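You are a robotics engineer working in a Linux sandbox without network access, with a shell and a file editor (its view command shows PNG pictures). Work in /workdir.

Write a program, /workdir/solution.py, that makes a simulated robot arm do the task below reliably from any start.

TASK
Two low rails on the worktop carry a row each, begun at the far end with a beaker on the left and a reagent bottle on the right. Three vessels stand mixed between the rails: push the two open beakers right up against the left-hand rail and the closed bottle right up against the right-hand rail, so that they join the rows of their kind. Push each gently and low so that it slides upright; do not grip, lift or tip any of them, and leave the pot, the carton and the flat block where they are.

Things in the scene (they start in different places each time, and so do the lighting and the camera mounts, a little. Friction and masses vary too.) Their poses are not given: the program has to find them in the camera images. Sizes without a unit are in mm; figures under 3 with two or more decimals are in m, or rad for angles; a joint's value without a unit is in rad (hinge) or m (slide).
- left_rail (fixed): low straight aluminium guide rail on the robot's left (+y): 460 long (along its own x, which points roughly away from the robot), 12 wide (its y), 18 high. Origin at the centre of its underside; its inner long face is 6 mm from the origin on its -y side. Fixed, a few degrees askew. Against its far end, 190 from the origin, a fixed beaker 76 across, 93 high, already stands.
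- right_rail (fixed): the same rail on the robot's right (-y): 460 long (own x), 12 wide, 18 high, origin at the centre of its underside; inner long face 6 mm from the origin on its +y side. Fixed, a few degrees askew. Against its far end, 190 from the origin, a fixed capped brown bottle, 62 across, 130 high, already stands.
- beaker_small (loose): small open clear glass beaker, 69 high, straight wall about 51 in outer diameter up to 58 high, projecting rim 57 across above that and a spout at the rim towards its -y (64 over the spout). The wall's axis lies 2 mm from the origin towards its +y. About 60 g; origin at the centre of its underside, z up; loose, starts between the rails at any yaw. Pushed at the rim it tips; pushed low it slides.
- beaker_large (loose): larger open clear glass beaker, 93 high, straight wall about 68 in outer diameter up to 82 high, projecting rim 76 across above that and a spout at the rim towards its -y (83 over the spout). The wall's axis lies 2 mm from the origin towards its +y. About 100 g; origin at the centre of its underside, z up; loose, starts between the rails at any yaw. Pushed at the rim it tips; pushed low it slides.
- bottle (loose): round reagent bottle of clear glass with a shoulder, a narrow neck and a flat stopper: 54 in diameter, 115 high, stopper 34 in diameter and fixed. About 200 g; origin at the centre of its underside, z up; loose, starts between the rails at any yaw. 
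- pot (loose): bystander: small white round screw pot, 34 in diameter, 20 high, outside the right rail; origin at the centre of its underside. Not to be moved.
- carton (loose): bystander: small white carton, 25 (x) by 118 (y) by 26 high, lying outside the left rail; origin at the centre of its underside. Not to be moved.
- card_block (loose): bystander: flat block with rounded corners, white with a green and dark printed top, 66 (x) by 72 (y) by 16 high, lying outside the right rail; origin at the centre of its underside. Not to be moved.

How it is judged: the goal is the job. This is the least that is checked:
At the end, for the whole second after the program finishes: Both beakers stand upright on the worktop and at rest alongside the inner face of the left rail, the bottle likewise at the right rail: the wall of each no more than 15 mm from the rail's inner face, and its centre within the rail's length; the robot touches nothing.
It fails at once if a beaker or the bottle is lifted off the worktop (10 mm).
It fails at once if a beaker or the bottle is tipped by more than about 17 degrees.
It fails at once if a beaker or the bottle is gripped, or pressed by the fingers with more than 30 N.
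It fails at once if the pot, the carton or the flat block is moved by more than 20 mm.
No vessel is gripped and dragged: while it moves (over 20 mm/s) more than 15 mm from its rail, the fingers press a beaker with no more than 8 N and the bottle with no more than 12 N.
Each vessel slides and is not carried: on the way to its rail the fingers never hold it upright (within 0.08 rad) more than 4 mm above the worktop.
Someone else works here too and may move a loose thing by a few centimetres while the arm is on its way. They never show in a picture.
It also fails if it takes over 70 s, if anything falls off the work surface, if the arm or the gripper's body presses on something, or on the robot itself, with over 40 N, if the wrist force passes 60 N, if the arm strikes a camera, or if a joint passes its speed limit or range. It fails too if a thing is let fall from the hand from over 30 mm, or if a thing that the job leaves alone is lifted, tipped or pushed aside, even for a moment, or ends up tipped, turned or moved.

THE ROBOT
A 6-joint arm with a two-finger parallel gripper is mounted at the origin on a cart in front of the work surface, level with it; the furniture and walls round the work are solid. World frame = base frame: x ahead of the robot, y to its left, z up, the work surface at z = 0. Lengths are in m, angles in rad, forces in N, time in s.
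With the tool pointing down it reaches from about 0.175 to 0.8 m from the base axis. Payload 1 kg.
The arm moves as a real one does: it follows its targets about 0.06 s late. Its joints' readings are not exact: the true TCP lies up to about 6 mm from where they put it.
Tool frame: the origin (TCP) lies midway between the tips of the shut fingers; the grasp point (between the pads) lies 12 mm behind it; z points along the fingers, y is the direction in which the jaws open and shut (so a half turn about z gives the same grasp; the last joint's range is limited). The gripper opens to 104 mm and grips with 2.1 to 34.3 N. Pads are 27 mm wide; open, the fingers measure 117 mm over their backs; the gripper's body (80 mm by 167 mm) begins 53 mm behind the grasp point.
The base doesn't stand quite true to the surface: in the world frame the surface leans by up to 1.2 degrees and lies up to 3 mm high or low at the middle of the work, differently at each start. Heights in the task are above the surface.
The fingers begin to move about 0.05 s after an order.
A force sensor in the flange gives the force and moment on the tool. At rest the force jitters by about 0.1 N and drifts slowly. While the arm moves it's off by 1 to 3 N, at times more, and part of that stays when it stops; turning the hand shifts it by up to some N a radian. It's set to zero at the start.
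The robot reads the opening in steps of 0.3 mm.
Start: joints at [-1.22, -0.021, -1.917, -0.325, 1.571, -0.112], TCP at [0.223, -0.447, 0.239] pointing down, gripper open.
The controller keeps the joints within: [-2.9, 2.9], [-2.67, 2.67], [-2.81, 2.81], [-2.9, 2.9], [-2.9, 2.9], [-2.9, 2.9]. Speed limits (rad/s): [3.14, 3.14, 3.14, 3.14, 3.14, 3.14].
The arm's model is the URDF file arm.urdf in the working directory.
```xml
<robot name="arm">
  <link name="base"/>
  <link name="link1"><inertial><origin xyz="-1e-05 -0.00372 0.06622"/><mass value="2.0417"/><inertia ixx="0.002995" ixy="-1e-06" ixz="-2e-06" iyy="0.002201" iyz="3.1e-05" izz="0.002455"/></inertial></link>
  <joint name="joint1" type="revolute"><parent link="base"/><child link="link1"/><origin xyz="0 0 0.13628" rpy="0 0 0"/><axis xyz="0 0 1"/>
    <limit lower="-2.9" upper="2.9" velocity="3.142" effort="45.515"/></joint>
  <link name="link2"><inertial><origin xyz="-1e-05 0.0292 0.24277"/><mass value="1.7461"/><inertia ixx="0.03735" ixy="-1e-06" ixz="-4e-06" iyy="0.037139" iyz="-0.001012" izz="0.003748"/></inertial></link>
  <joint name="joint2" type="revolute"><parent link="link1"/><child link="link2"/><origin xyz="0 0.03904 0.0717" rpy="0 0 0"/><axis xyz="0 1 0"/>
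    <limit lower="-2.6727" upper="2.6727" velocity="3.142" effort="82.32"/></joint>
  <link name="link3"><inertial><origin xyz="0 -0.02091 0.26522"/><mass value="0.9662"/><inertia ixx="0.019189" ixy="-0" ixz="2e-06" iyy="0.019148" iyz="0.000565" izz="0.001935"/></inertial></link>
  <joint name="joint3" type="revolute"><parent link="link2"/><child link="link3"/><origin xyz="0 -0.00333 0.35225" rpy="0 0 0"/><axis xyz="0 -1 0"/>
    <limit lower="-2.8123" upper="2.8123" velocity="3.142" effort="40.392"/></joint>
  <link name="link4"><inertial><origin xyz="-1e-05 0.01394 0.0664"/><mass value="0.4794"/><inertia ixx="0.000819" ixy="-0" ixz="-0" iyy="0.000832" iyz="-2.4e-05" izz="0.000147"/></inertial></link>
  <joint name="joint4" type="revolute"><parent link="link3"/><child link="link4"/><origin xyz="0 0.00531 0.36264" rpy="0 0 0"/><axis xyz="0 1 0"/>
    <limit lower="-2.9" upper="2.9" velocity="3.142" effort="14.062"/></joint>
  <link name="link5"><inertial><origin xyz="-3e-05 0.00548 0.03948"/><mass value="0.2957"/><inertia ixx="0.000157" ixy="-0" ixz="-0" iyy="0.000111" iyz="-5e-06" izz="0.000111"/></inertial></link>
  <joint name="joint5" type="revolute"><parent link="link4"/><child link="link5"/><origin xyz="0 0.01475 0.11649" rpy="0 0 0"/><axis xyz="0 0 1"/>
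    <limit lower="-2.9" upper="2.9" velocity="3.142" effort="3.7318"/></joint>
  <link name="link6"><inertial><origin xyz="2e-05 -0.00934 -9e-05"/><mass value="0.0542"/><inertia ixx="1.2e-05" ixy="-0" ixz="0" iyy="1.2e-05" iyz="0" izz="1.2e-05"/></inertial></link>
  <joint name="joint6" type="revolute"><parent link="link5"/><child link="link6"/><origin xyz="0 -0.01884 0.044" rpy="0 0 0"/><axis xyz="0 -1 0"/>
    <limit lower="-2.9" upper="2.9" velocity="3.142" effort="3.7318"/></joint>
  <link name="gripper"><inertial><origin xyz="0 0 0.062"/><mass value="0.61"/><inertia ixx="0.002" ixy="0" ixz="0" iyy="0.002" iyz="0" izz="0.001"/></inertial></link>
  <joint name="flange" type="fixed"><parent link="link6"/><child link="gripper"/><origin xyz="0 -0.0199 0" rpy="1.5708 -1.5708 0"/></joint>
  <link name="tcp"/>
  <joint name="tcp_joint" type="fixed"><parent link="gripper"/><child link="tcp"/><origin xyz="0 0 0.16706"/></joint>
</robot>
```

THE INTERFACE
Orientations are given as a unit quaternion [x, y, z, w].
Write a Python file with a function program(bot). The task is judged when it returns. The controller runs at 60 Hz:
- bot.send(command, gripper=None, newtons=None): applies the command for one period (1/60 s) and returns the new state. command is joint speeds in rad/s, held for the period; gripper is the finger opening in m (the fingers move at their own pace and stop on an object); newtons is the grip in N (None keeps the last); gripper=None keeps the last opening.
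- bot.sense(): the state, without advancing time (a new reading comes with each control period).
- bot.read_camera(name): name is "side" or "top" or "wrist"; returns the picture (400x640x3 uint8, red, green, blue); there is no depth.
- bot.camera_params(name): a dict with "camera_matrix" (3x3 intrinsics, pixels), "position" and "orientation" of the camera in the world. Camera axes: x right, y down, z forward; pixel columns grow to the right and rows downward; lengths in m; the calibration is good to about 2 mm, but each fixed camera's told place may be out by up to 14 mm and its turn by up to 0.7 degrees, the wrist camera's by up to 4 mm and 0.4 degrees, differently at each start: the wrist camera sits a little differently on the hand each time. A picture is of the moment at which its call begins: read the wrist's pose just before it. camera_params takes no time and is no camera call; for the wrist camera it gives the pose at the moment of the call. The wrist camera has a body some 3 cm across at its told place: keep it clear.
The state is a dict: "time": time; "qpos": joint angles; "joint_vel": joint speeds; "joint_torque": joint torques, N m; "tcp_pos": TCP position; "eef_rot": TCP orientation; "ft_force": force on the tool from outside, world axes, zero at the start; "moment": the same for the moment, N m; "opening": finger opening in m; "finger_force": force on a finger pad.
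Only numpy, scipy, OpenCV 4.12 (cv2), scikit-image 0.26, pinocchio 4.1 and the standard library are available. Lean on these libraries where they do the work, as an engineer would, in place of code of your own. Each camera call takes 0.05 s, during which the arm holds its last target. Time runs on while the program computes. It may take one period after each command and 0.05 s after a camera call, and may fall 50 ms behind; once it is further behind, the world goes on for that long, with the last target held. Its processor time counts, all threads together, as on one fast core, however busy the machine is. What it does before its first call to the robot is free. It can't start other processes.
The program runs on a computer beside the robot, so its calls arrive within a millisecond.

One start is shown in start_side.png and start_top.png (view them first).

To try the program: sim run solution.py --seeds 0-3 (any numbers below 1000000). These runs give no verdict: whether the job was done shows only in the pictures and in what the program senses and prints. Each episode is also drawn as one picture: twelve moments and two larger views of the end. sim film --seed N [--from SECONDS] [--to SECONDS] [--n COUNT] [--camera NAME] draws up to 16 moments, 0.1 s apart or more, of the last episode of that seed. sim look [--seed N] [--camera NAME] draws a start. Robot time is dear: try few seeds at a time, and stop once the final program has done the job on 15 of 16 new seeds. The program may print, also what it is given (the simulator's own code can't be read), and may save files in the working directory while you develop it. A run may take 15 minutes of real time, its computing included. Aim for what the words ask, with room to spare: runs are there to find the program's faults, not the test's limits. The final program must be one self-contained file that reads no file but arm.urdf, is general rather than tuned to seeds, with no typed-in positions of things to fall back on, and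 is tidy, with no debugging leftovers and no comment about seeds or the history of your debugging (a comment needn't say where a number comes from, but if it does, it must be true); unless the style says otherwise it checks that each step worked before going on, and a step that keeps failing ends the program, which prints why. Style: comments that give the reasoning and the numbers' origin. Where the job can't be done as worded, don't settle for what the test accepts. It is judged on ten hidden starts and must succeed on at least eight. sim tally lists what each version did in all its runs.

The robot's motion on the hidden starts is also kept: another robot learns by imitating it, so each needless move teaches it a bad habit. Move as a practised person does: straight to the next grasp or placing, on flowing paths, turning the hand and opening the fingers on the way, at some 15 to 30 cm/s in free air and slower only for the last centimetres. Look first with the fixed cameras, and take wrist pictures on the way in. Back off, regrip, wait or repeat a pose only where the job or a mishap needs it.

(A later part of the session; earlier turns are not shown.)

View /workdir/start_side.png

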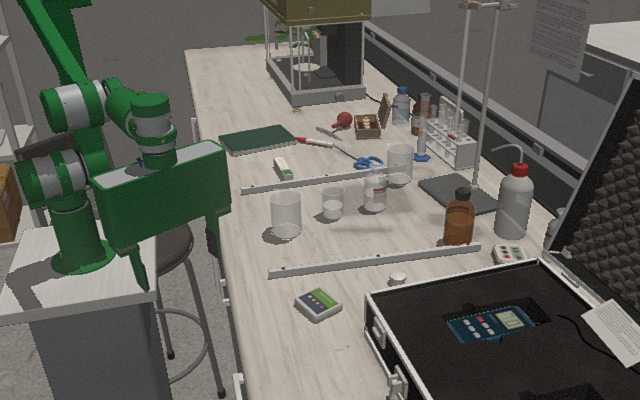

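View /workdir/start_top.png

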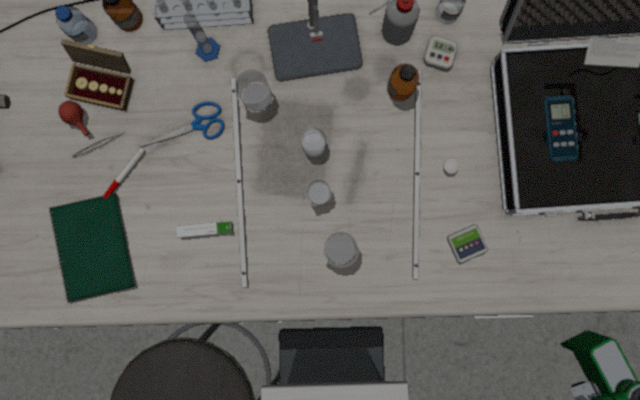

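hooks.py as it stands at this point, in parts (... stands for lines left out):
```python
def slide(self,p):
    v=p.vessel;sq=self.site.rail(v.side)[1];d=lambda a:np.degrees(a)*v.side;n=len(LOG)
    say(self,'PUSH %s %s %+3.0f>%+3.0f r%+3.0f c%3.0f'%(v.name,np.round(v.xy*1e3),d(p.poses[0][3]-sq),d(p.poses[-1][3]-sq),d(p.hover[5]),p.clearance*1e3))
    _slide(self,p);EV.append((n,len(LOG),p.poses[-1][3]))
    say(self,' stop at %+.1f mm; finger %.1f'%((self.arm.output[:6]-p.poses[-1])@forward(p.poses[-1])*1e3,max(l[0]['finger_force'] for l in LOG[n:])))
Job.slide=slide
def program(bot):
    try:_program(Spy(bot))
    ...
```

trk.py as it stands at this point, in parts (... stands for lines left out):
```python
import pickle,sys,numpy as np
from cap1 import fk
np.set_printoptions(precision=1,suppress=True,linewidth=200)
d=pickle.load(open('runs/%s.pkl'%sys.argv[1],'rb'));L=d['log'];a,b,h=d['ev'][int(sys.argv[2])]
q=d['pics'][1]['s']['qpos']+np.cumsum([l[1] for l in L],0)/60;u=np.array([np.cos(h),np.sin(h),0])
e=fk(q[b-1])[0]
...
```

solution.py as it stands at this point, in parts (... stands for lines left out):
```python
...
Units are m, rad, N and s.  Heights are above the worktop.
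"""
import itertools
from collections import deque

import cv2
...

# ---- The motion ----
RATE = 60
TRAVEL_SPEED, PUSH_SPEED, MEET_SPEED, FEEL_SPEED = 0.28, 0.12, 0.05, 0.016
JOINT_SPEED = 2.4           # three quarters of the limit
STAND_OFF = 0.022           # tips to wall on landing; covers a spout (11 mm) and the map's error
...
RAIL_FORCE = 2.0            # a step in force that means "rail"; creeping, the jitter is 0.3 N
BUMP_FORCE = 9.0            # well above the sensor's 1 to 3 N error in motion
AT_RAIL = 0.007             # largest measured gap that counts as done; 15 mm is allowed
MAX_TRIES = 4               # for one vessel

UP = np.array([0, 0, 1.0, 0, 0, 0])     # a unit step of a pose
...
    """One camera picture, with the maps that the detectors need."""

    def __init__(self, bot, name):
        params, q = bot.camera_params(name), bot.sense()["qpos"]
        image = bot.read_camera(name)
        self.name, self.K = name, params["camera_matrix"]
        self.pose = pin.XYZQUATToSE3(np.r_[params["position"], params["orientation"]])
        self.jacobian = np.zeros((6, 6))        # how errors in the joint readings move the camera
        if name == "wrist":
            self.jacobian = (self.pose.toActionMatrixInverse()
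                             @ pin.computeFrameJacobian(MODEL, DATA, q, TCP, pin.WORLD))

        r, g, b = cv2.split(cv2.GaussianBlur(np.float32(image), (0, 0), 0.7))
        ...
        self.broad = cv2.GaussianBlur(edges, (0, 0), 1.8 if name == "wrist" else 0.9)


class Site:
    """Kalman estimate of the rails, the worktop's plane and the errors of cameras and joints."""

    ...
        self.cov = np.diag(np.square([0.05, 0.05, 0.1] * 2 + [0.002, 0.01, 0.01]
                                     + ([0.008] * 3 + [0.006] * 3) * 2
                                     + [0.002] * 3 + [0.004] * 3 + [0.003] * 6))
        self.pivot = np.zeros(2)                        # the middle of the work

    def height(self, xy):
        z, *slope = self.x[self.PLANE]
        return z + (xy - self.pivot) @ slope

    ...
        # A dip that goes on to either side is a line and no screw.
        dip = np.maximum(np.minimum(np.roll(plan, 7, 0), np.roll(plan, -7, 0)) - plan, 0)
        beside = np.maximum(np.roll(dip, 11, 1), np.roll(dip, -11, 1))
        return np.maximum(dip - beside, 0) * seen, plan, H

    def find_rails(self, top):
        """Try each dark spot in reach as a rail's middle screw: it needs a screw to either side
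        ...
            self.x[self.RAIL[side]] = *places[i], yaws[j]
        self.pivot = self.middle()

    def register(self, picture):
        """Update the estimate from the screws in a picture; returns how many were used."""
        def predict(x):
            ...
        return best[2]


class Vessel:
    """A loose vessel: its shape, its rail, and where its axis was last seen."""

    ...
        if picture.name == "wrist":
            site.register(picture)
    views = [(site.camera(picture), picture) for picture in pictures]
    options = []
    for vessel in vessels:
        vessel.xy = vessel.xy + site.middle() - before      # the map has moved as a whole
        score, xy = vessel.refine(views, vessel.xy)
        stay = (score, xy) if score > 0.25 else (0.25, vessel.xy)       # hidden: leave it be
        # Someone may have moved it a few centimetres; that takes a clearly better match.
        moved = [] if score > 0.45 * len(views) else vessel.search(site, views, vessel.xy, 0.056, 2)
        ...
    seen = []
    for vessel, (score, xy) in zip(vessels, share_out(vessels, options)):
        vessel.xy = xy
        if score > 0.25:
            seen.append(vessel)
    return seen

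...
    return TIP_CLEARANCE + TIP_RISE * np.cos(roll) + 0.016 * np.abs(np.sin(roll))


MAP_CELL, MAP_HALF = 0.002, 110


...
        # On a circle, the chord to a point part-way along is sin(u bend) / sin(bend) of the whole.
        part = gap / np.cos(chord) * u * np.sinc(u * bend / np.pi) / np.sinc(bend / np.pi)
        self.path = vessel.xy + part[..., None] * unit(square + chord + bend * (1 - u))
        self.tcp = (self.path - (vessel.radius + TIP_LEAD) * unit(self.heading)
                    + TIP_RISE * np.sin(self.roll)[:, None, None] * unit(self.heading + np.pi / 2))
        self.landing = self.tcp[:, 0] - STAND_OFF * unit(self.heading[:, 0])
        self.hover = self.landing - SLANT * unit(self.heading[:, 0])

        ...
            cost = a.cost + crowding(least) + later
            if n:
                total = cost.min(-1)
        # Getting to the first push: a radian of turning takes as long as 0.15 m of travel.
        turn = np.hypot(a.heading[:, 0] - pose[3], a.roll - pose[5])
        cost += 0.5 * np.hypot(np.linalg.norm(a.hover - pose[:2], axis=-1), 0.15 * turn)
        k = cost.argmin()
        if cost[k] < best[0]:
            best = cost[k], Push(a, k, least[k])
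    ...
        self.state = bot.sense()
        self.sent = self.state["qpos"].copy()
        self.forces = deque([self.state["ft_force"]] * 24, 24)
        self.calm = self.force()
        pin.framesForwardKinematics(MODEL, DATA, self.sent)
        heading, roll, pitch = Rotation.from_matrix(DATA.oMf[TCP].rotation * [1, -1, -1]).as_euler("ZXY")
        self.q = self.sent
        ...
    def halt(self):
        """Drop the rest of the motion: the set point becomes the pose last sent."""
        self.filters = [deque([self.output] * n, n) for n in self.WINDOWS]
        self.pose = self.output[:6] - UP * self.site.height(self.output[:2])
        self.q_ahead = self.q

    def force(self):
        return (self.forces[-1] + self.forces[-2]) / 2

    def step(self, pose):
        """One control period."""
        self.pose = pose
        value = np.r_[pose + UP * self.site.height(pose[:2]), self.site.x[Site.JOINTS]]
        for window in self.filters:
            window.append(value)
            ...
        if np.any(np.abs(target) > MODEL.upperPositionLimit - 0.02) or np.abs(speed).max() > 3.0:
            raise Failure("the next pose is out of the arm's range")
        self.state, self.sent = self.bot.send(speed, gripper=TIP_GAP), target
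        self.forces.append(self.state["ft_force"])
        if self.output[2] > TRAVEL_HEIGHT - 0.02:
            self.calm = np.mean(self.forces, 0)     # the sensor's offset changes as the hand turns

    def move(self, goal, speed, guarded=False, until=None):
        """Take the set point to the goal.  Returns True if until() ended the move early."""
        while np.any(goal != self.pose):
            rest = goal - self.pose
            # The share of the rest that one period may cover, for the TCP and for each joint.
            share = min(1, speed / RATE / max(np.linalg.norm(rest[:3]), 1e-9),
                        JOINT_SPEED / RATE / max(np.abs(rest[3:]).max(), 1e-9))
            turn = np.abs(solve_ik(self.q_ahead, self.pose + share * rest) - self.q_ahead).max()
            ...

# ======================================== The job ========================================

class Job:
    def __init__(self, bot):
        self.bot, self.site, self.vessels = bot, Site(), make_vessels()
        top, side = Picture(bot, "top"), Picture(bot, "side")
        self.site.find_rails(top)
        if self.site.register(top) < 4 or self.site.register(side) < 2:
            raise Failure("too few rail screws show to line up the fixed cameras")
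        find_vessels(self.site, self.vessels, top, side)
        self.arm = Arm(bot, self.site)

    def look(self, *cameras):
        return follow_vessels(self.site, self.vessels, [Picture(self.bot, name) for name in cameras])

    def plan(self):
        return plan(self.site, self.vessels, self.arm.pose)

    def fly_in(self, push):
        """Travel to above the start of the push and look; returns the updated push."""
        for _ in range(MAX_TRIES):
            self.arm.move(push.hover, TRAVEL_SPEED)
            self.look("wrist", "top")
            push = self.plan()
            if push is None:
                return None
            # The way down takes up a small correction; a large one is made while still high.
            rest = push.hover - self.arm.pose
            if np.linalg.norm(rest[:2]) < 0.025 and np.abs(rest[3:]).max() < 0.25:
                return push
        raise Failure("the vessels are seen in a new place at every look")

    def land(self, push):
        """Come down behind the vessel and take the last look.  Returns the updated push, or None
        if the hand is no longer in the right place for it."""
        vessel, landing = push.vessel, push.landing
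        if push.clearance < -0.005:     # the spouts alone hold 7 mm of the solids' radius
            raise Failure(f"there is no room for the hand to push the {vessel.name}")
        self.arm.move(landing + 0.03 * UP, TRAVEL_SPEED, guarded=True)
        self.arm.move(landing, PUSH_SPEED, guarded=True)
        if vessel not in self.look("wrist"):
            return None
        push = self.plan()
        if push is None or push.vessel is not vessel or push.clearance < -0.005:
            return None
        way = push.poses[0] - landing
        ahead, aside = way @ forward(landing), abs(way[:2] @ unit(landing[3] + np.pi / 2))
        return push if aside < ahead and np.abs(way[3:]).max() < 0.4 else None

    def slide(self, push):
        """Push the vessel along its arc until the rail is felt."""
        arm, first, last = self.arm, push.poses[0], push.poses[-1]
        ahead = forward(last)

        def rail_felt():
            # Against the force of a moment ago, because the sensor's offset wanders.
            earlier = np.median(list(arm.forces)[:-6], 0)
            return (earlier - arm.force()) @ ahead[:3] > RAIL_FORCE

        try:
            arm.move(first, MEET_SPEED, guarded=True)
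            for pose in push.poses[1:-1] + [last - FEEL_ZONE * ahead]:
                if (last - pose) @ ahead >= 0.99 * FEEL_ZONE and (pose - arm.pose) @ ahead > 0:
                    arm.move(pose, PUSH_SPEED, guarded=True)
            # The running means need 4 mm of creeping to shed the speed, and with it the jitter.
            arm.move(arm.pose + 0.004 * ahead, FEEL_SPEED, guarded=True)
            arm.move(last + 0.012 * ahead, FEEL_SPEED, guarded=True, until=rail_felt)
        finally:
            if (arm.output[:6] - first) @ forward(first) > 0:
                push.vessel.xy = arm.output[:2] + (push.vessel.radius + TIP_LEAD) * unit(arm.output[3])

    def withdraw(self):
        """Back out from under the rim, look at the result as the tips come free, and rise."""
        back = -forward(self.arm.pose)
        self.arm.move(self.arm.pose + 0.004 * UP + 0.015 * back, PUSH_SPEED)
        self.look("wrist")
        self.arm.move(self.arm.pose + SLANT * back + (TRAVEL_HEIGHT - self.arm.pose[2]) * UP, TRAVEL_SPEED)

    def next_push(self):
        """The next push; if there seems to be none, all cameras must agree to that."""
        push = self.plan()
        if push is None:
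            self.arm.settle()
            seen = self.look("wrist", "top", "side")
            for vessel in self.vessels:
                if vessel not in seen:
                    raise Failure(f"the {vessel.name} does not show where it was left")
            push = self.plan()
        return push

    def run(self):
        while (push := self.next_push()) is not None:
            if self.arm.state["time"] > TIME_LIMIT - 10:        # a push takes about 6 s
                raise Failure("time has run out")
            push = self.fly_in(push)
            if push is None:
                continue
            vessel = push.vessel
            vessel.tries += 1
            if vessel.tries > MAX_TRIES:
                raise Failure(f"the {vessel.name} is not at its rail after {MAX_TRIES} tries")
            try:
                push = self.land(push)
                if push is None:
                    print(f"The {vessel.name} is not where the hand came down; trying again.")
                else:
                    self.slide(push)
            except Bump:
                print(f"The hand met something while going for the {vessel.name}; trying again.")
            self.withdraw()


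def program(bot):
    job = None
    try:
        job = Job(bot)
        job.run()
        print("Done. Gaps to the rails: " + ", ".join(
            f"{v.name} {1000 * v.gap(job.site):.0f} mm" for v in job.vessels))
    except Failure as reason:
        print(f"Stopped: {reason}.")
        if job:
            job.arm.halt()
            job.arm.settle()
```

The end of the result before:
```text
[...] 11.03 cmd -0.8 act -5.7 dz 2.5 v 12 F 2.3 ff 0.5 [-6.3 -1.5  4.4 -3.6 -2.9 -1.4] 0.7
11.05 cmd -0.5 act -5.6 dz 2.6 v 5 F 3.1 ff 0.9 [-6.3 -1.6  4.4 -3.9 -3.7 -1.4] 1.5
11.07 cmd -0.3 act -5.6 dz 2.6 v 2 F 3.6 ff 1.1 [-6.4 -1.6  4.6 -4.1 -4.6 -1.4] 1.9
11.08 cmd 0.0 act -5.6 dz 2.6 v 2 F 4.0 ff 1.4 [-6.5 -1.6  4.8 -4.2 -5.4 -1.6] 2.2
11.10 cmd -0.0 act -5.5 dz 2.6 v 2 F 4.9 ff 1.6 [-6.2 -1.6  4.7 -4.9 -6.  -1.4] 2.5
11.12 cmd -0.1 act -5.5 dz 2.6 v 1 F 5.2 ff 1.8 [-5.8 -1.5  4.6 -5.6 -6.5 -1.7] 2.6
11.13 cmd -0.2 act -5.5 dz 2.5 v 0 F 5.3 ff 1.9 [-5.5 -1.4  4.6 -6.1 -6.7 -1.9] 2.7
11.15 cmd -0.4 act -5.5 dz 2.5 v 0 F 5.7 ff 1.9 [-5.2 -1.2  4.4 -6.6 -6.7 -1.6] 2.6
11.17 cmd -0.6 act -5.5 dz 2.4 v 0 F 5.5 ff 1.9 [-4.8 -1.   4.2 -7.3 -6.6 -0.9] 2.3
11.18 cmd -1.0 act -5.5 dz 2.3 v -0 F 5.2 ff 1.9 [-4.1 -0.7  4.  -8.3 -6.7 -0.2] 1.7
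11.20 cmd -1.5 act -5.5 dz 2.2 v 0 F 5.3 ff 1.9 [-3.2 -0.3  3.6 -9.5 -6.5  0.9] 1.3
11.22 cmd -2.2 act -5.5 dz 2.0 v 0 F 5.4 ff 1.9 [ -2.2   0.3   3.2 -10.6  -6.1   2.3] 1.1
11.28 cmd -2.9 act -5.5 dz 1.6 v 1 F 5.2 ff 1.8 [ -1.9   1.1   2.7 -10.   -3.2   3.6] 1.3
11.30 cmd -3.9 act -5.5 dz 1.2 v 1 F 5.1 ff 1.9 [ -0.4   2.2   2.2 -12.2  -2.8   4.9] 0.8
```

```bash
cd /workdir; python - <<'E'
s=open('solution.py').read()
def rep(a,b):
    global s
    assert a in s,a
    s=s.replace(a,b)
def block(a,b,new):
    global s
    i=s.index(a);j=s.index(b,i) if b else len(s);s=s[:i]+new+s[j:]

block("TRAVEL_SPEED, PUSH","MAX_TRIES",'''TRAVEL_SPEED, SLOW_SPEED = 0.28, 0.14       # in free air; round the corners and near the worktop
MEET_SPEED, PUSH_SPEED, FEEL_SPEED = 0.055, 0.12, 0.018     # meeting the glass, sliding it, at the rail
BRAKING = 0.12              # m/s^2; braked harder, the arm coasts on through joint 1's backlash
JOINT_SPEED = 2.4           # three quarters of the limit
STAND_OFF = 0.022           # tips to wall on landing; covers a spout (11 mm) and the map's error
SLANT = 0.025               # the hand comes down, and leaves, slanting by this much
FEEL_ZONE = 0.004           # creep from this far before the rail; the map is good to about 3 mm
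# Steps in force that mean "rail".  Sliding glass puts under 0.5 N on a finger; the wrist sensor
# jitters by 0.3 N when creeping.
RAIL_FINGER_FORCE, RAIL_WRIST_FORCE = 0.6, 2.0
BUMP_FORCE = 9.0            # well above the wrist sensor's 1 to 3 N error in motion
TOUCHING = 0.003            # a push goes on until the measured gap is no more than this
AT_RAIL = 0.007             # a vessel is pushed again if a later look shows more; 15 mm is allowed
''')
rep('''        self.pivot = np.zeros(2)                        # the middle of the work
''','''        self.pivot = np.zeros(2)                        # the middle of the work
        # Wrist sightings stay open to revision: x is always `settled` plus the best set of them.
        self.settled, self.sightings = self.x, []
''')
rep('''        return np.maximum(dip - beside, 0) * seen, plan, H
''','''        spots = np.maximum(dip - beside, 0) * seen
        if picture.name == "wrist":     # sharp enough to ask for lighter metal all round
            ring = cv2.circle(np.zeros((11, 11), np.uint8), (5, 5), 5, 1)
            spots *= cv2.dilate(cv2.erode(plan, ring) - plan, np.ones((7, 7))) > 0.1
        return spots, plan, H
''')
block("    def register(self","class Vessel:",'''    def sight_screws(self, picture):
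        """Dark spots near where the screws should be, each as a linear measurement of the state's
        departure from `settled`."""
        def predict(x):
            return project(self.camera(picture, x), self.screws(x))

        expected = predict(self.x)
        J = np.stack([predict(self.x + d) - expected for d in 1e-6 * np.eye(len(self.x))], -1) / 1e-6
        for k, screw in enumerate(self.screws(self.x)):
            if np.any(np.abs(expected[k] - (320, 200)) > (380, 260)):       # well out of the picture
                continue
            spots, _, H = self.spots(picture, screw[:2] - 0.06, (121, 121))
            spots = cv2.GaussianBlur(spots, (0, 0), 1)
            for i, j in np.argwhere(((spots > 0.12) & local_maxima(spots, 11))[10:-10, 10:-10]) + 10:
                m = cv2.moments(np.maximum(spots[i - 4:i + 5, j - 4:j + 5] - spots[i, j] / 2, 0))
                h = H @ [j - 4 + m["m10"] / m["m00"], i - 4 + m["m01"] / m["m00"], 1]
                pixels = h[:2] / h[2] - expected[k] + J[k] @ (self.x - self.settled)
                yield Sighting((picture.time, k), min(spots[i, j], 0.6), pixels, J[k],
                               self.PIXEL_NOISE[picture.name])

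    def register(self, picture):
        """Update the estimate from the screws in a picture; returns how many screws it rests on.

        Some spots are not screws, so the darkest set that agrees with one state (to 4 sigma) is
        kept.  Each new spot gets a turn at going first, which lets it oust an earlier mistake."""
        def absorb(state, seen):
            dx, cov = state
            spread = cov @ seen.J.T
            inverse = np.linalg.inv(seen.J @ spread + seen.noise ** 2 * np.eye(2))
            e = seen.pixels - seen.J @ dx
            return e @ inverse @ e, (dx + spread @ inverse @ e, cov - spread @ inverse @ spread.T)

        prior = np.zeros(len(self.x)), self.cov
        new = sorted((s for s in self.sight_screws(picture) if absorb(prior, s)[0] < 20),
                     key=lambda s: -s.darkness)[:14]
        best = -1, prior, {}, []
        for first in [[]] + [[s] + new for s in new]:
            state, used, spare, score = prior, {}, [], 0
            for seen in first + self.sightings + ([] if first else new):
                if seen.screw not in used:
                    chi2, updated = absorb(state, seen)
                    if chi2 < 16:
                        state, score = updated, score + seen.darkness * (1 - chi2 / 32)
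                        used[seen.screw] = seen
                    else:
                        spare.append(seen)
            if score > best[0]:
                best = score, state, used, spare
        _, (dx, cov), used, spare = best
        self.x = self.settled + dx
        if picture.name == "wrist":
            self.sightings = list(used.values()) + spare[:8]
        else:
            self.settled, self.cov = self.x, cov
        return len(used)


''')
rep("from collections import deque","from collections import deque, namedtuple")
rep("class Site:",'''Sighting = namedtuple("Sighting", "screw darkness pixels J noise")


class Site:''')
rep('''        params, q = bot.camera_params(name), bot.sense()["qpos"]
        image = bot.read_camera(name)
        self.name, self.K = name, params["camera_matrix"]''','''        params, state = bot.camera_params(name), bot.sense()
        image = bot.read_camera(name)
        self.name, self.time, self.K = name, state["time"], params["camera_matrix"]''')
rep("pin.computeFrameJacobian(MODEL, DATA, q, TCP, pin.WORLD)",'pin.computeFrameJacobian(MODEL, DATA, state["qpos"], TCP, pin.WORLD)')
rep("    options = []\n","    options, convincing = [], 0.12 + 0.10 * len(views)      # chance matches add up over the views\n")
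rep("stay = (score, xy) if score > 0.25 else (0.25, vessel.xy)       # hidden: leave it be","stay = (score, xy) if score > convincing else (convincing, vessel.xy)   # hidden: leave it be")
rep("        if score > 0.25:\n","        if score > convincing:\n")
block("        # Getting to the first push","        k = cost.argmin()",'''        # Getting to the first push, where a radian of turning takes as long as 0.15 m of travel.
        # Once the hand is in place for one way, it takes a good reason to change to another.
        turn = np.hypot(a.heading[:, 0] - pose[3], a.roll - pose[5])
        away = np.hypot(np.linalg.norm(np.array([a.hover, a.landing]) - pose[:2], axis=-1).min(0), 0.15 * turn)
        cost += 0.5 * away + 2 * np.minimum(away, 0.05)
''')
rep('''        self.calm = self.force()
''','''        self.finger_forces = deque([0.0] * 24, 24)
        self.calm = self.force()
        self.lift = 0.0         # added to all heights if the worktop proves higher than it looked
''')
rep("UP * self.site.height(self.output[:2])","UP * (self.site.height(self.output[:2]) + self.lift)")
rep("UP * self.site.height(pose[:2])","UP * (self.site.height(pose[:2]) + self.lift)")
rep('''        self.forces.append(self.state["ft_force"])
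''','''        self.forces.append(self.state["ft_force"])
        self.finger_forces.append(self.state["finger_force"])
''')
rep('''    def step(self, pose):''','''    def lag(self):
        """How far the TCP trails its target (x, y): up to 8 mm, from delay and backlash."""
        pin.framesForwardKinematics(MODEL, DATA, self.sent)
        return (DATA.oMf[TCP].translation - self.state["tcp_pos"])[:2]

    def resisted(self, direction):
        """Has the force against the motion just stepped up?  It is compared with that of a moment
        ago, because the sensor's offset wanders and every vessel drags differently."""
        wrist, finger = list(self.forces), list(self.finger_forces)
        return (min(finger[-2:]) - np.median(finger[:-6]) > RAIL_FINGER_FORCE
                or (np.median(wrist[:-6], 0) - self.force())[:2] @ direction > RAIL_WRIST_FORCE)

    def step(self, pose):''')
rep('''        """Take the set point to the goal.  Returns True if until() ended the move early."""''','''        """Take the set point to the goal, at a speed that is a number or a function to ask each
        period.  Returns True if until() ended the move early."""''')
rep("share = min(1, speed / RATE","share = min(1, (speed() if callable(speed) else speed) / RATE")
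rep('''            self.calm = np.mean''','''            self.calm = np.mean''')
block("class Job:",None,'''class Job:
    def __init__(self, bot):
        self.bot, self.site, self.vessels = bot, Site(), make_vessels()
        top, side = Picture(bot, "top"), Picture(bot, "side")
        self.site.find_rails(top)
        if self.site.register(top) < 4 or self.site.register(side) < 2:
            raise Failure("too few rail screws show to line up the fixed cameras")
        find_vessels(self.site, self.vessels, top, side)
        self.arm = Arm(bot, self.site)

    def look(self, *cameras):
        return follow_vessels(self.site, self.vessels, [Picture(self.bot, name) for name in cameras])

    def plan(self):
        return plan(self.site, self.vessels, self.arm.pose)

    def fly_in(self, push):
        """Travel to above the start of the push and look; returns the updated push."""
        if not self.site.sightings:
            # The fixed cameras' map may be 3 cm out.  On the way in the wrist camera passes over
            # the right rail, whose screws tie the map to the arm.
            self.arm.move(self.arm.pose + 0.6 * (push.hover - self.arm.pose), TRAVEL_SPEED)
            self.look("wrist")
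            push = self.plan() or push
        for _ in range(MAX_TRIES):
            # The look comes as the hand curves into its descent, where it is slow anyway.
            self.arm.move(push.hover, TRAVEL_SPEED)
            self.arm.move(push.hover + 0.12 * (push.landing - push.hover), SLOW_SPEED)
            if push.vessel not in self.look("wrist") and push.vessel not in self.look("wrist", "top", "side"):
                raise Failure(f"the {push.vessel.name} no longer shows")
            push = self.plan()
            if push is None:
                return None
            # The way down takes up a small correction; a large one is made while still high.
            rest = push.hover - self.arm.pose
            if np.linalg.norm(rest[:2]) < 0.025 and np.abs(rest[3:]).max() < 0.25:
                return push
        raise Failure("the vessels are seen in a new place at every look")

    def land(self, push):
        """Come down behind the vessel and take the last look.  Returns the updated push, or None
        if the hand is no longer in the right place for it."""
        vessel, landing = push.vessel, push.landing
        if push.clearance < LEAST_CLEARANCE:
            raise Failure(f"there is no room for the hand to push the {vessel.name}")
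        self.arm.move(landing + 0.2 * (push.hover - landing), TRAVEL_SPEED, guarded=True)
        self.arm.move(landing, SLOW_SPEED, guarded=True)
        self.look("wrist")
        push = self.plan()
        if push is None or push.vessel is not vessel or push.clearance < LEAST_CLEARANCE:
            return None
        way = push.poses[0] - landing
        ahead, aside = way @ forward(landing), abs(way[:2] @ unit(landing[3] + np.pi / 2))
        return push if aside < ahead and np.abs(way[3:]).max() < 0.4 else None

    def slide(self, push):
        """Push the vessel along its arc until it stands against the rail."""
        arm, vessel, first, last = self.arm, push.vessel, push.poses[0], push.poses[-1]
        ahead = forward(last)

        def to_go():
            return (last - arm.pose) @ ahead + arm.lag() @ ahead[:2]

        def speed():
            # Slow until the tips have met the glass, then brisk, then braking towards the rail.
            met = (arm.pose - first) @ forward(first) > 0.012
            braking = np.sqrt(FEEL_SPEED ** 2 + 2 * BRAKING * max(to_go() - FEEL_ZONE, 0))
            return min(PUSH_SPEED if met else MEET_SPEED, braking)

        def at_rail():
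            return to_go() < 2 * FEEL_ZONE and arm.resisted(ahead[:2])

        def look_between_tips():
            tips = arm.output[:2] - arm.lag()
            if (tips - first[:2]) @ unit(first[3]) > 0:         # it has been carried along
                vessel.xy = tips + seat_offset(vessel, arm.output[3], arm.output[5])
            return self.look("wrist", "top")

        try:
            for pose in push.poses + [last + 0.016 * ahead]:    # allows for lag and the map's error
                if arm.move(pose, speed, guarded=True, until=at_rail):
                    break
            # A snag can feel like the rail: if the picture still shows a small gap, close it.
            if vessel in look_between_tips() and TOUCHING < vessel.gap(self.site) < 0.02:
                arm.move(arm.pose + (vessel.gap(self.site) + FEEL_ZONE) * ahead, FEEL_SPEED, guarded=True,
                         until=lambda: arm.resisted(ahead[:2]))
                look_between_tips()
        except Bump:
            look_between_tips()
            raise

    def withdraw(self):
        """Back out from under the rim, then rise."""
        back = -forward(self.arm.pose)
        self.arm.move(self.arm.pose + 0.006 * UP + 0.018 * back, SLOW_SPEED)
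        self.arm.move(self.arm.pose + SLANT * back + (TRAVEL_HEIGHT - self.arm.pose[2]) * UP, TRAVEL_SPEED)

    def next_push(self):
        """The next push; if there seems to be none, a last look with all cameras must agree."""
        push = self.plan()
        if push is None:
            self.arm.settle()
            seen = self.look("wrist", "top", "side")
            for vessel in self.vessels:
                if vessel not in seen:
                    print(f"The {vessel.name} does not show in the last look; going by where it was left.")
            push = self.plan()
        return push

    def run(self):
        while (push := self.next_push()) is not None:
            if self.arm.state["time"] > TIME_LIMIT - 10:        # a push takes about 6 s
                raise Failure("time has run out")
            push = self.fly_in(push)
            if push is None:
                continue
            vessel = push.vessel
            vessel.tries += 1
            if vessel.tries > MAX_TRIES:
                raise Failure(f"the {vessel.name} is not at its rail after {MAX_TRIES} tries")
            try:
                push = self.land(push)
                if push is None:
                    print(f"The {vessel.name} is not where the hand came down; trying again.")
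                else:
                    self.slide(push)
            except Bump:
                print(f"The hand met something while going for the {vessel.name}; trying again.")
                if (self.arm.force() - self.arm.calm)[2] > BUMP_FORCE / 2:      # the worktop
                    self.arm.lift += 0.004
            self.withdraw()


def program(bot):
    job = None
    try:
        job = Job(bot)
        job.run()
        print("Done. Gaps to the rails: " + ", ".join(
            f"{v.name} {max(1000 * v.gap(job.site), 0):.0f} mm" for v in job.vessels))
    except Failure as reason:
        print(f"Stopped: {reason}.")
        if job:
            job.arm.halt()
            job.arm.settle()
''')
rep("MAX_TRIES = 4 ","LEAST_CLEARANCE = -0.005    # planned; a beaker's solid is 7 mm too wide except at its spout\nMAX_TRIES = 4 ")
rep('''        self.tcp = (self.path - (vessel.radius + TIP_LEAD) * unit(self.heading)
                    + TIP_RISE * np.sin(self.roll)[:, None, None] * unit(self.heading + np.pi / 2))
''','''        self.tcp = self.path - seat_offset(vessel, self.heading, self.roll[:, None, None])
''')
rep("MAP_CELL, MAP_HALF =",'''def seat_offset(vessel, heading, roll):
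    """From the TCP to the axis of a vessel that sits against both tips' upper corners."""
    return (vessel.radius + TIP_LEAD) * unit(heading) - TIP_RISE * np.sin(roll) * unit(heading + np.pi / 2)


MAP_CELL, MAP_HALF =''')
open('solution.py','w').write(s)
h=open('hooks.py').read()
i=h.index("    _slide(self,p)");j=h.index("Job.slide=")
h=h[:i]+'''    _slide(self,p);EV.append((n,len(LOG),p.poses[-1][3]));a=self.arm;f=forward(p.poses[-1])
    pin.framesForwardKinematics(MODEL,DATA,a.state['qpos']+self.site.x[Site.JOINTS]);t=DATA.oMf[TCP].translation
    say(self,' stop at %+.1f mm; dz %+.1f finger %.1f screws %d'%((t[:2]-p.poses[-1][:2])@f[:2]*1e3,1e3*(t[2]-self.site.height(t[:2])-p.poses[-1][2]),max(l[0]['finger_force'] for l in LOG[n:]),len(self.site.sightings)))
'''+h[j:]
open('hooks.py','w').write(h)
E
cat > replay.py <<'E'
import pickle,sys,time,numpy as np,solution as s
class B:
    def __init__(b,p):b.p=p
    def camera_params(b,n):return b.p['p']
    def sense(b):return b.p['s']
    def read_camera(b,n):return b.p['im']
for n in sys.argv[1:]:
    d=pickle.load(open('runs/%s.pkl'%n,'rb'));S=s.Site();P=[s.Picture(B(p),p['n']) for p in d['pics']];S.find_rails(P[0]);print(n)
    for i,p in enumerate(P):
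        if i<2 or p.name=='wrist':
            a=[(x.screw[1],round(float(x.darkness),2)) for x in S.sight_screws(p)];t=time.time();u=S.register(p)
            print(' %.2f %s used %d of %d'%(p.time,p.name,u,len(S.sightings)),np.round(S.middle()*1e3,1),np.round(S.x[6:9]*1e3,1),a if i>1 else '','%.3f'%(time.time()-t))
E
python replay.py 496565 457452; cat solution.py hooks.py > dev.py; sim run dev.py --seeds 4-7
```

```text
496565
 0.00 top used 6 of 0 [595.8   4.6] [-0.5 -2.4 -3.1]  0.005
 0.05 side used 5 of 0 [601.   -1.7] [-0.5 -9.3  1.3]  0.003
 2.62 wrist used 0 of 0 [601.   -1.7] [-0.5 -9.3  1.3] [] 0.002
 3.38 wrist used 0 of 0 [601.   -1.7] [-0.5 -9.3  1.3] [] 0.001
 7.01 wrist used 0 of 0 [601.   -1.7] [-0.5 -9.3  1.3] [] 0.001
 9.21 wrist used 0 of 0 [601.   -1.7] [-0.5 -9.3  1.3] [] 0.002
 9.47 wrist used 2 of 2 [605.4  -1. ] [-0.6 -6.6  1.2] [(1, 0.6), (2, 0.27)] 0.002
 10.22 wrist used 2 of 2 [605.4  -1. ] [-0.6 -6.6  1.2] [] 0.001
 12.18 wrist used 4 of 4 [ 6.065e+02 -3.000e-01] [-0.1 -6.7  2.2] [(1, 0.46), (2, 0.6)] 0.002
 13.43 wrist used 6 of 6 [ 6.055e+02 -3.000e-01] [ 0.3 -7.6  2.7] [(1, 0.16), (1, 0.49), (2, 0.28)] 0.002
 14.18 wrist used 6 of 6 [ 6.055e+02 -3.000e-01] [ 0.3 -7.6  2.7] [] 0.001
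 16.41 wrist used 8 of 8 [ 6.055e+02 -4.000e-01] [ 0.5 -7.9  3.1] [(1, 0.6), (2, 0.37)] 0.002
 17.31 wrist used 10 of 10 [ 6.055e+02 -4.000e-01] [ 0.5 -7.7  3. ] [(1, 0.15), (1, 0.6), (2, 0.37)] 0.002
457452
 0.00 top used 6 of 0 [590.1 -14.1] [ 0.3  5.6 -1.6]  0.004
 0.05 side used 4 of 0 [595.   -5.6] [-0.2 17.8 -3.1]  0.005
 2.53 wrist used 1 of 1 [600.7  -6.3] [ 0.1 18.6 -3.5] [(2, 0.27), (4, 0.6)] 0.003
 3.28 wrist used 2 of 2 [597.   -3.5] [ 1.  20.5 -4.5] [(5, 0.28)] 0.002
 5.98 wrist used 4 of 4 [594.5  -3.2] [ 0.4 21.2 -3.9] [(3, 0.6), (4, 0.6)] 0.002
 8.10 wrist used 5 of 5 [593.8  -3.7] [ 0.4 21.  -3.8] [(0, 0.6)] 0.003
 8.85 wrist used 5 of 5 [593.8  -3.7] [ 0.4 21.  -3.8] [] 0.001
 11.22 wrist used 7 of 7 [594.1  -4.1] [ 1.1 19.9  0.8] [(0, 0.6), (1, 0.44)] 0.002
 12.45 wrist used 9 of 9 [594.2  -3.9] [ 1.1 19.5  1.3] [(1, 0.6), (2, 0.24), (2, 0.19)] 0.002
 13.20 wrist used 9 of 9 [594.2  -3.9] [ 1.1 19.5  1.3] [] 0.001
 15.93 wrist used 11 of 11 [593.9  -4. ] [ 0.9 21.1  2. ] [(1, 0.6), (2, 0.6)] 0.002
 16.82 wrist used 13 of 13 [594.   -3.9] [ 0.9 21.3  2.2] [(1, 0.6), (1, 0.16), (2, 0.39)] 0.002
seed 4: ran (19.09 s, 0.33 s of it while the program computed)
  peaks (forces smoothed over 0.04 s; joint_speed as a share of its limit): {'wrist_N': 5.09, 'joint_speed': 0.79}
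  printed:
     1.79  look w map [ 5 -2] s?[0 0] g121 l?[0 0] g146 b?[0 0] g189
     2.86  look w map [0 0] s[4 0] g121 l[ 4 -1] g146 b[ 1 -3] g186
     3.48  look w map [0 0] s[ 2 -1] g122 l[ 1 -1] g147 b[0 0] g186
     3.48 PUSH bottle [452.  32.]  -0> -0 r -9 c 36
     6.41  look w+t map [ 0 -1] s[-4  2] g120 l[-4  2] g146 b[0 1] g1
     6.41  stop at +0.7 mm; dz -0.9 finger 1.4 screws 4
     8.57  look w map [0 0] s[2 0] g120 l[0 1] g145 b?[0 0] g1
     9.18  look w map [0 0] s[-1  1] g119 l[0 0] g145 b?[0 0] g1
     9.18 PUSH small beaker [564.  37.] -12>-12 r-18 c 15
    11.88  look w+t map [0 2] s[-1 -2] g-2 l[-4 -3] g148 b[-2  3] g4
    11.88  stop at +5.0 mm; dz +2.0 finger 1.1 screws 5
    13.43  look w map [0 0] s[-3 -3] g1 l[2 0] g148 b?[0 0] g4
    14.04  look w map [0 0] s?[0 0] g1 l[0 0] g148 b?[0 0] g4
    14.04 PUSH large beaker [679.  -6.]  +0> +0 r +0 c 11
    16.64  look w+t map [-1  0] s[2 2] g-1 l[-1  0] g0 b[ 0 -1] g2
    16.64  stop at +0.3 mm; dz +1.4 finger 0.8 screws 7
    17.79  look w+t+s map [-1  0] s[ 0 -1] g-0 l[ 0 -1] g1 b[ 1 -3] g-0
    Done. Gaps to the rails: small beaker 0 mm, large beaker 1 mm, bottle 0 mm
    log 496565
seed 5: ran (19.05 s, 0.32 s of it while the program computed)
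  peaks (forces smoothed over 0.04 s; joint_speed as a share of its limit): {'wrist_N': 5.53, 'joint_speed': 0.79}
  printed:
     1.70  look w map [ 3 -3] s?[0 0] g139 l[-1 -2] g178 b?[0 0] g145
     2.70  look w map [1 0] s[4 4] g135 l[2 2] g176 b[-1  4] g148
     3.30  look w map [0 0] s[2 1] g133 l[1 0] g176 b[0 1] g149
     3.30 PUSH bottle [439.  -4.] +10>-10 r-18 c 25
     5.70  look w+t map [0 1] s[-4 -4] g138 l[-3  1] g175 b[-2 -3] g-0
     5.70  stop at -2.6 mm; dz +1.7 finger 1.4 screws 5
     8.05  look w map [0 0] s[0 8] g130 l[1 2] g173 b[1 4] g4
     8.67  look w map [0 0] s[0 1] g129 l[0 0] g173 b?[0 0] g4
     8.67 PUSH large beaker [560. -21.] +12>+12 r -9 c 27
    11.73  look w+t map [-1  3] s[ -4 -10] g139 l[-1 -3] g1 b[-2  0] g4
    11.73  stop at +1.4 mm; dz +1.6 finger 1.2 screws 7
    13.27  look w map [0 0] s[3 3] g136 l?[0 0] g1 b?[0 0] g4
    13.87  look w map [0 0] s[0 1] g135 l?[0 0] g1 b?[0 0] g4
    13.87 PUSH small beaker [685.  25.]  +6> +6 r-18 c 28
    16.62  look w+t map [0 0] s[ 0 -1] g-1 l[0 1] g-0 b[0 0] g4
    16.62  stop at +1.2 mm; dz +3.3 finger 1.2 screws 9
    17.75  look w+t+s map [0 0] s[-1 -1] g0 l[ 0 -1] g1 b[ 2 -4] g0
    Done. Gaps to the rails: small beaker 0 mm, large beaker 1 mm, bottle 0 mm
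    log 458317
seed 6: ran (18.97 s, 0.29 s of it while the program computed)
  peaks (forces smoothed over 0.04 s; joint_speed as a share of its limit): {'wrist_N': 5.91, 'joint_speed': 0.79}
  printed:
     1.34  look w map [-2 -4] s?[0 0] g176 l?[0 0] g178 b?[0 0] g156
     2.11  look w map [0 1] s[-2 -1] g178 l[ 2 -1] g179 b[0 2] g158
     2.69  look w map [0 0] s[2 0] g178 l[0 0] g179 b?[0 0] g158
     2.69 PUSH small beaker [435. -21.]  -4>+16 r-27 c 33
     5.71  look w+t map [0 1] s[-1  0] g-1 l[-4  2] g177 b[-1 -2] g156
     5.71  stop at +0.7 mm; dz -0.9 finger 1.3 screws 4
     7.41  look w map [ 0 -1] s?[0 0] g-1 l[ 2 -2] g179 b[0 1] g157
     8.03  look w map [0 0] s?[0 0] g-1 l[1 1] g178 b[-1  0] g157
     8.03 PUSH large beaker [560. -32.] +12>+12 r -9 c 25
    10.97  look w+t map [0 0] s[-1 -1] g-0 l[-2  1] g-0 b[ 1 -1] g156
    10.97  stop at -0.9 mm; dz +2.1 finger 1.2 screws 8
    13.16  look w map [0 0] s?[0 0] g0 l?[0 0] g-0 b[2 4] g160
    13.78  look w map [0 0] s?[0 0] g0 l?[0 0] g-0 b[0 1] g161
    13.78 PUSH bottle [687.   6.] -32> +8 r -0 c  6
    16.52  look w+t map [0 0] s[ 2 -2] g2 l[-4 -3] g3 b[1 1] g1
    16.52  stop at +0.2 mm; dz +1.7 finger 1.2 screws 10
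    17.68  look w+t+s map [0 0] s[0 1] g1 l[1 0] g3 b[-1  1] g2
    Done. Gaps to the rails: small beaker 1 mm, large beaker 3 mm, bottle 2 mm
    log 481654
seed 7: ran (19.67 s, 0.29 s of it while the program computed)
  peaks (forces smoothed over 0.04 s; joint_speed as a share of its limit): {'wrist_N': 5.03, 'joint_speed': 0.8}
  printed:
     1.88  look w map [ 5 -2] s[0 4] g197 l?[0 0] g141 b?[0 0] g143
     3.02  look w map [2 0] s[ 0 -2] g199 l[-2 -1] g142 b[2 2] g145
     3.64  look w map [0 0] s[-1 -1] g200 l?[0 0] g142 b[1 0] g145
     3.64 PUSH bottle [675.   3.] -22> -2 r +9 c 17
     6.46  look w+t map [-1 -1] s?[0 0] g200 l[4 4] g138 b[1 3] g-1
     6.46  stop at +4.1 mm; dz +1.4 finger 1.1 screws 4
     8.57  look w map [ 0 -2] s[1 2] g198 l[-4 -3] g141 b?[0 0] g-1
     9.18  look w map [0 0] s[0 1] g197 l[0 0] g141 b?[0 0] g-1
     9.18 PUSH small beaker [555. -31.] -26>+14 r+18 c 22
    12.54  look w+t map [-1  3] s[-1 -3] g0 l?[0 0] g142 b[-2  3] g3
    12.54  stop at +3.9 mm; dz -0.6 finger 1.3 screws 9
    14.14  look w map [0 0] s[0 1] g-1 l[ 1 -2] g144 b?[0 0] g3
    14.76  look w map [0 0] s?[0 0] g-1 l[-2  1] g143 b?[0 0] g3
    14.76 PUSH large beaker [447.  21.]  +6> +6 r +0 c 61
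    17.23  look w+t map [0 0] s[-3 -1] g1 l[-1  2] g-1 b[-4  4] g7
    17.23  stop at -1.1 mm; dz +1.6 finger 0.9 screws 10
    18.38  look w+t+s map [0 0] s[3 0] g0 l[ 1 -2] g1 b[ 5 -7] g-0
    Done. Gaps to the rails: small beaker 0 mm, large beaker 1 mm, bottle 0 mm
    log 463794
seed 4 drawn, picture: /workdir/pics/film_14_4.png
seed 5 drawn, picture: /workdir/pics/film_14_5.png
seed 6 drawn, picture: /workdir/pics/film_14_6.png
seed 7 drawn, picture: /workdir/pics/film_14_7.png
4 run
```

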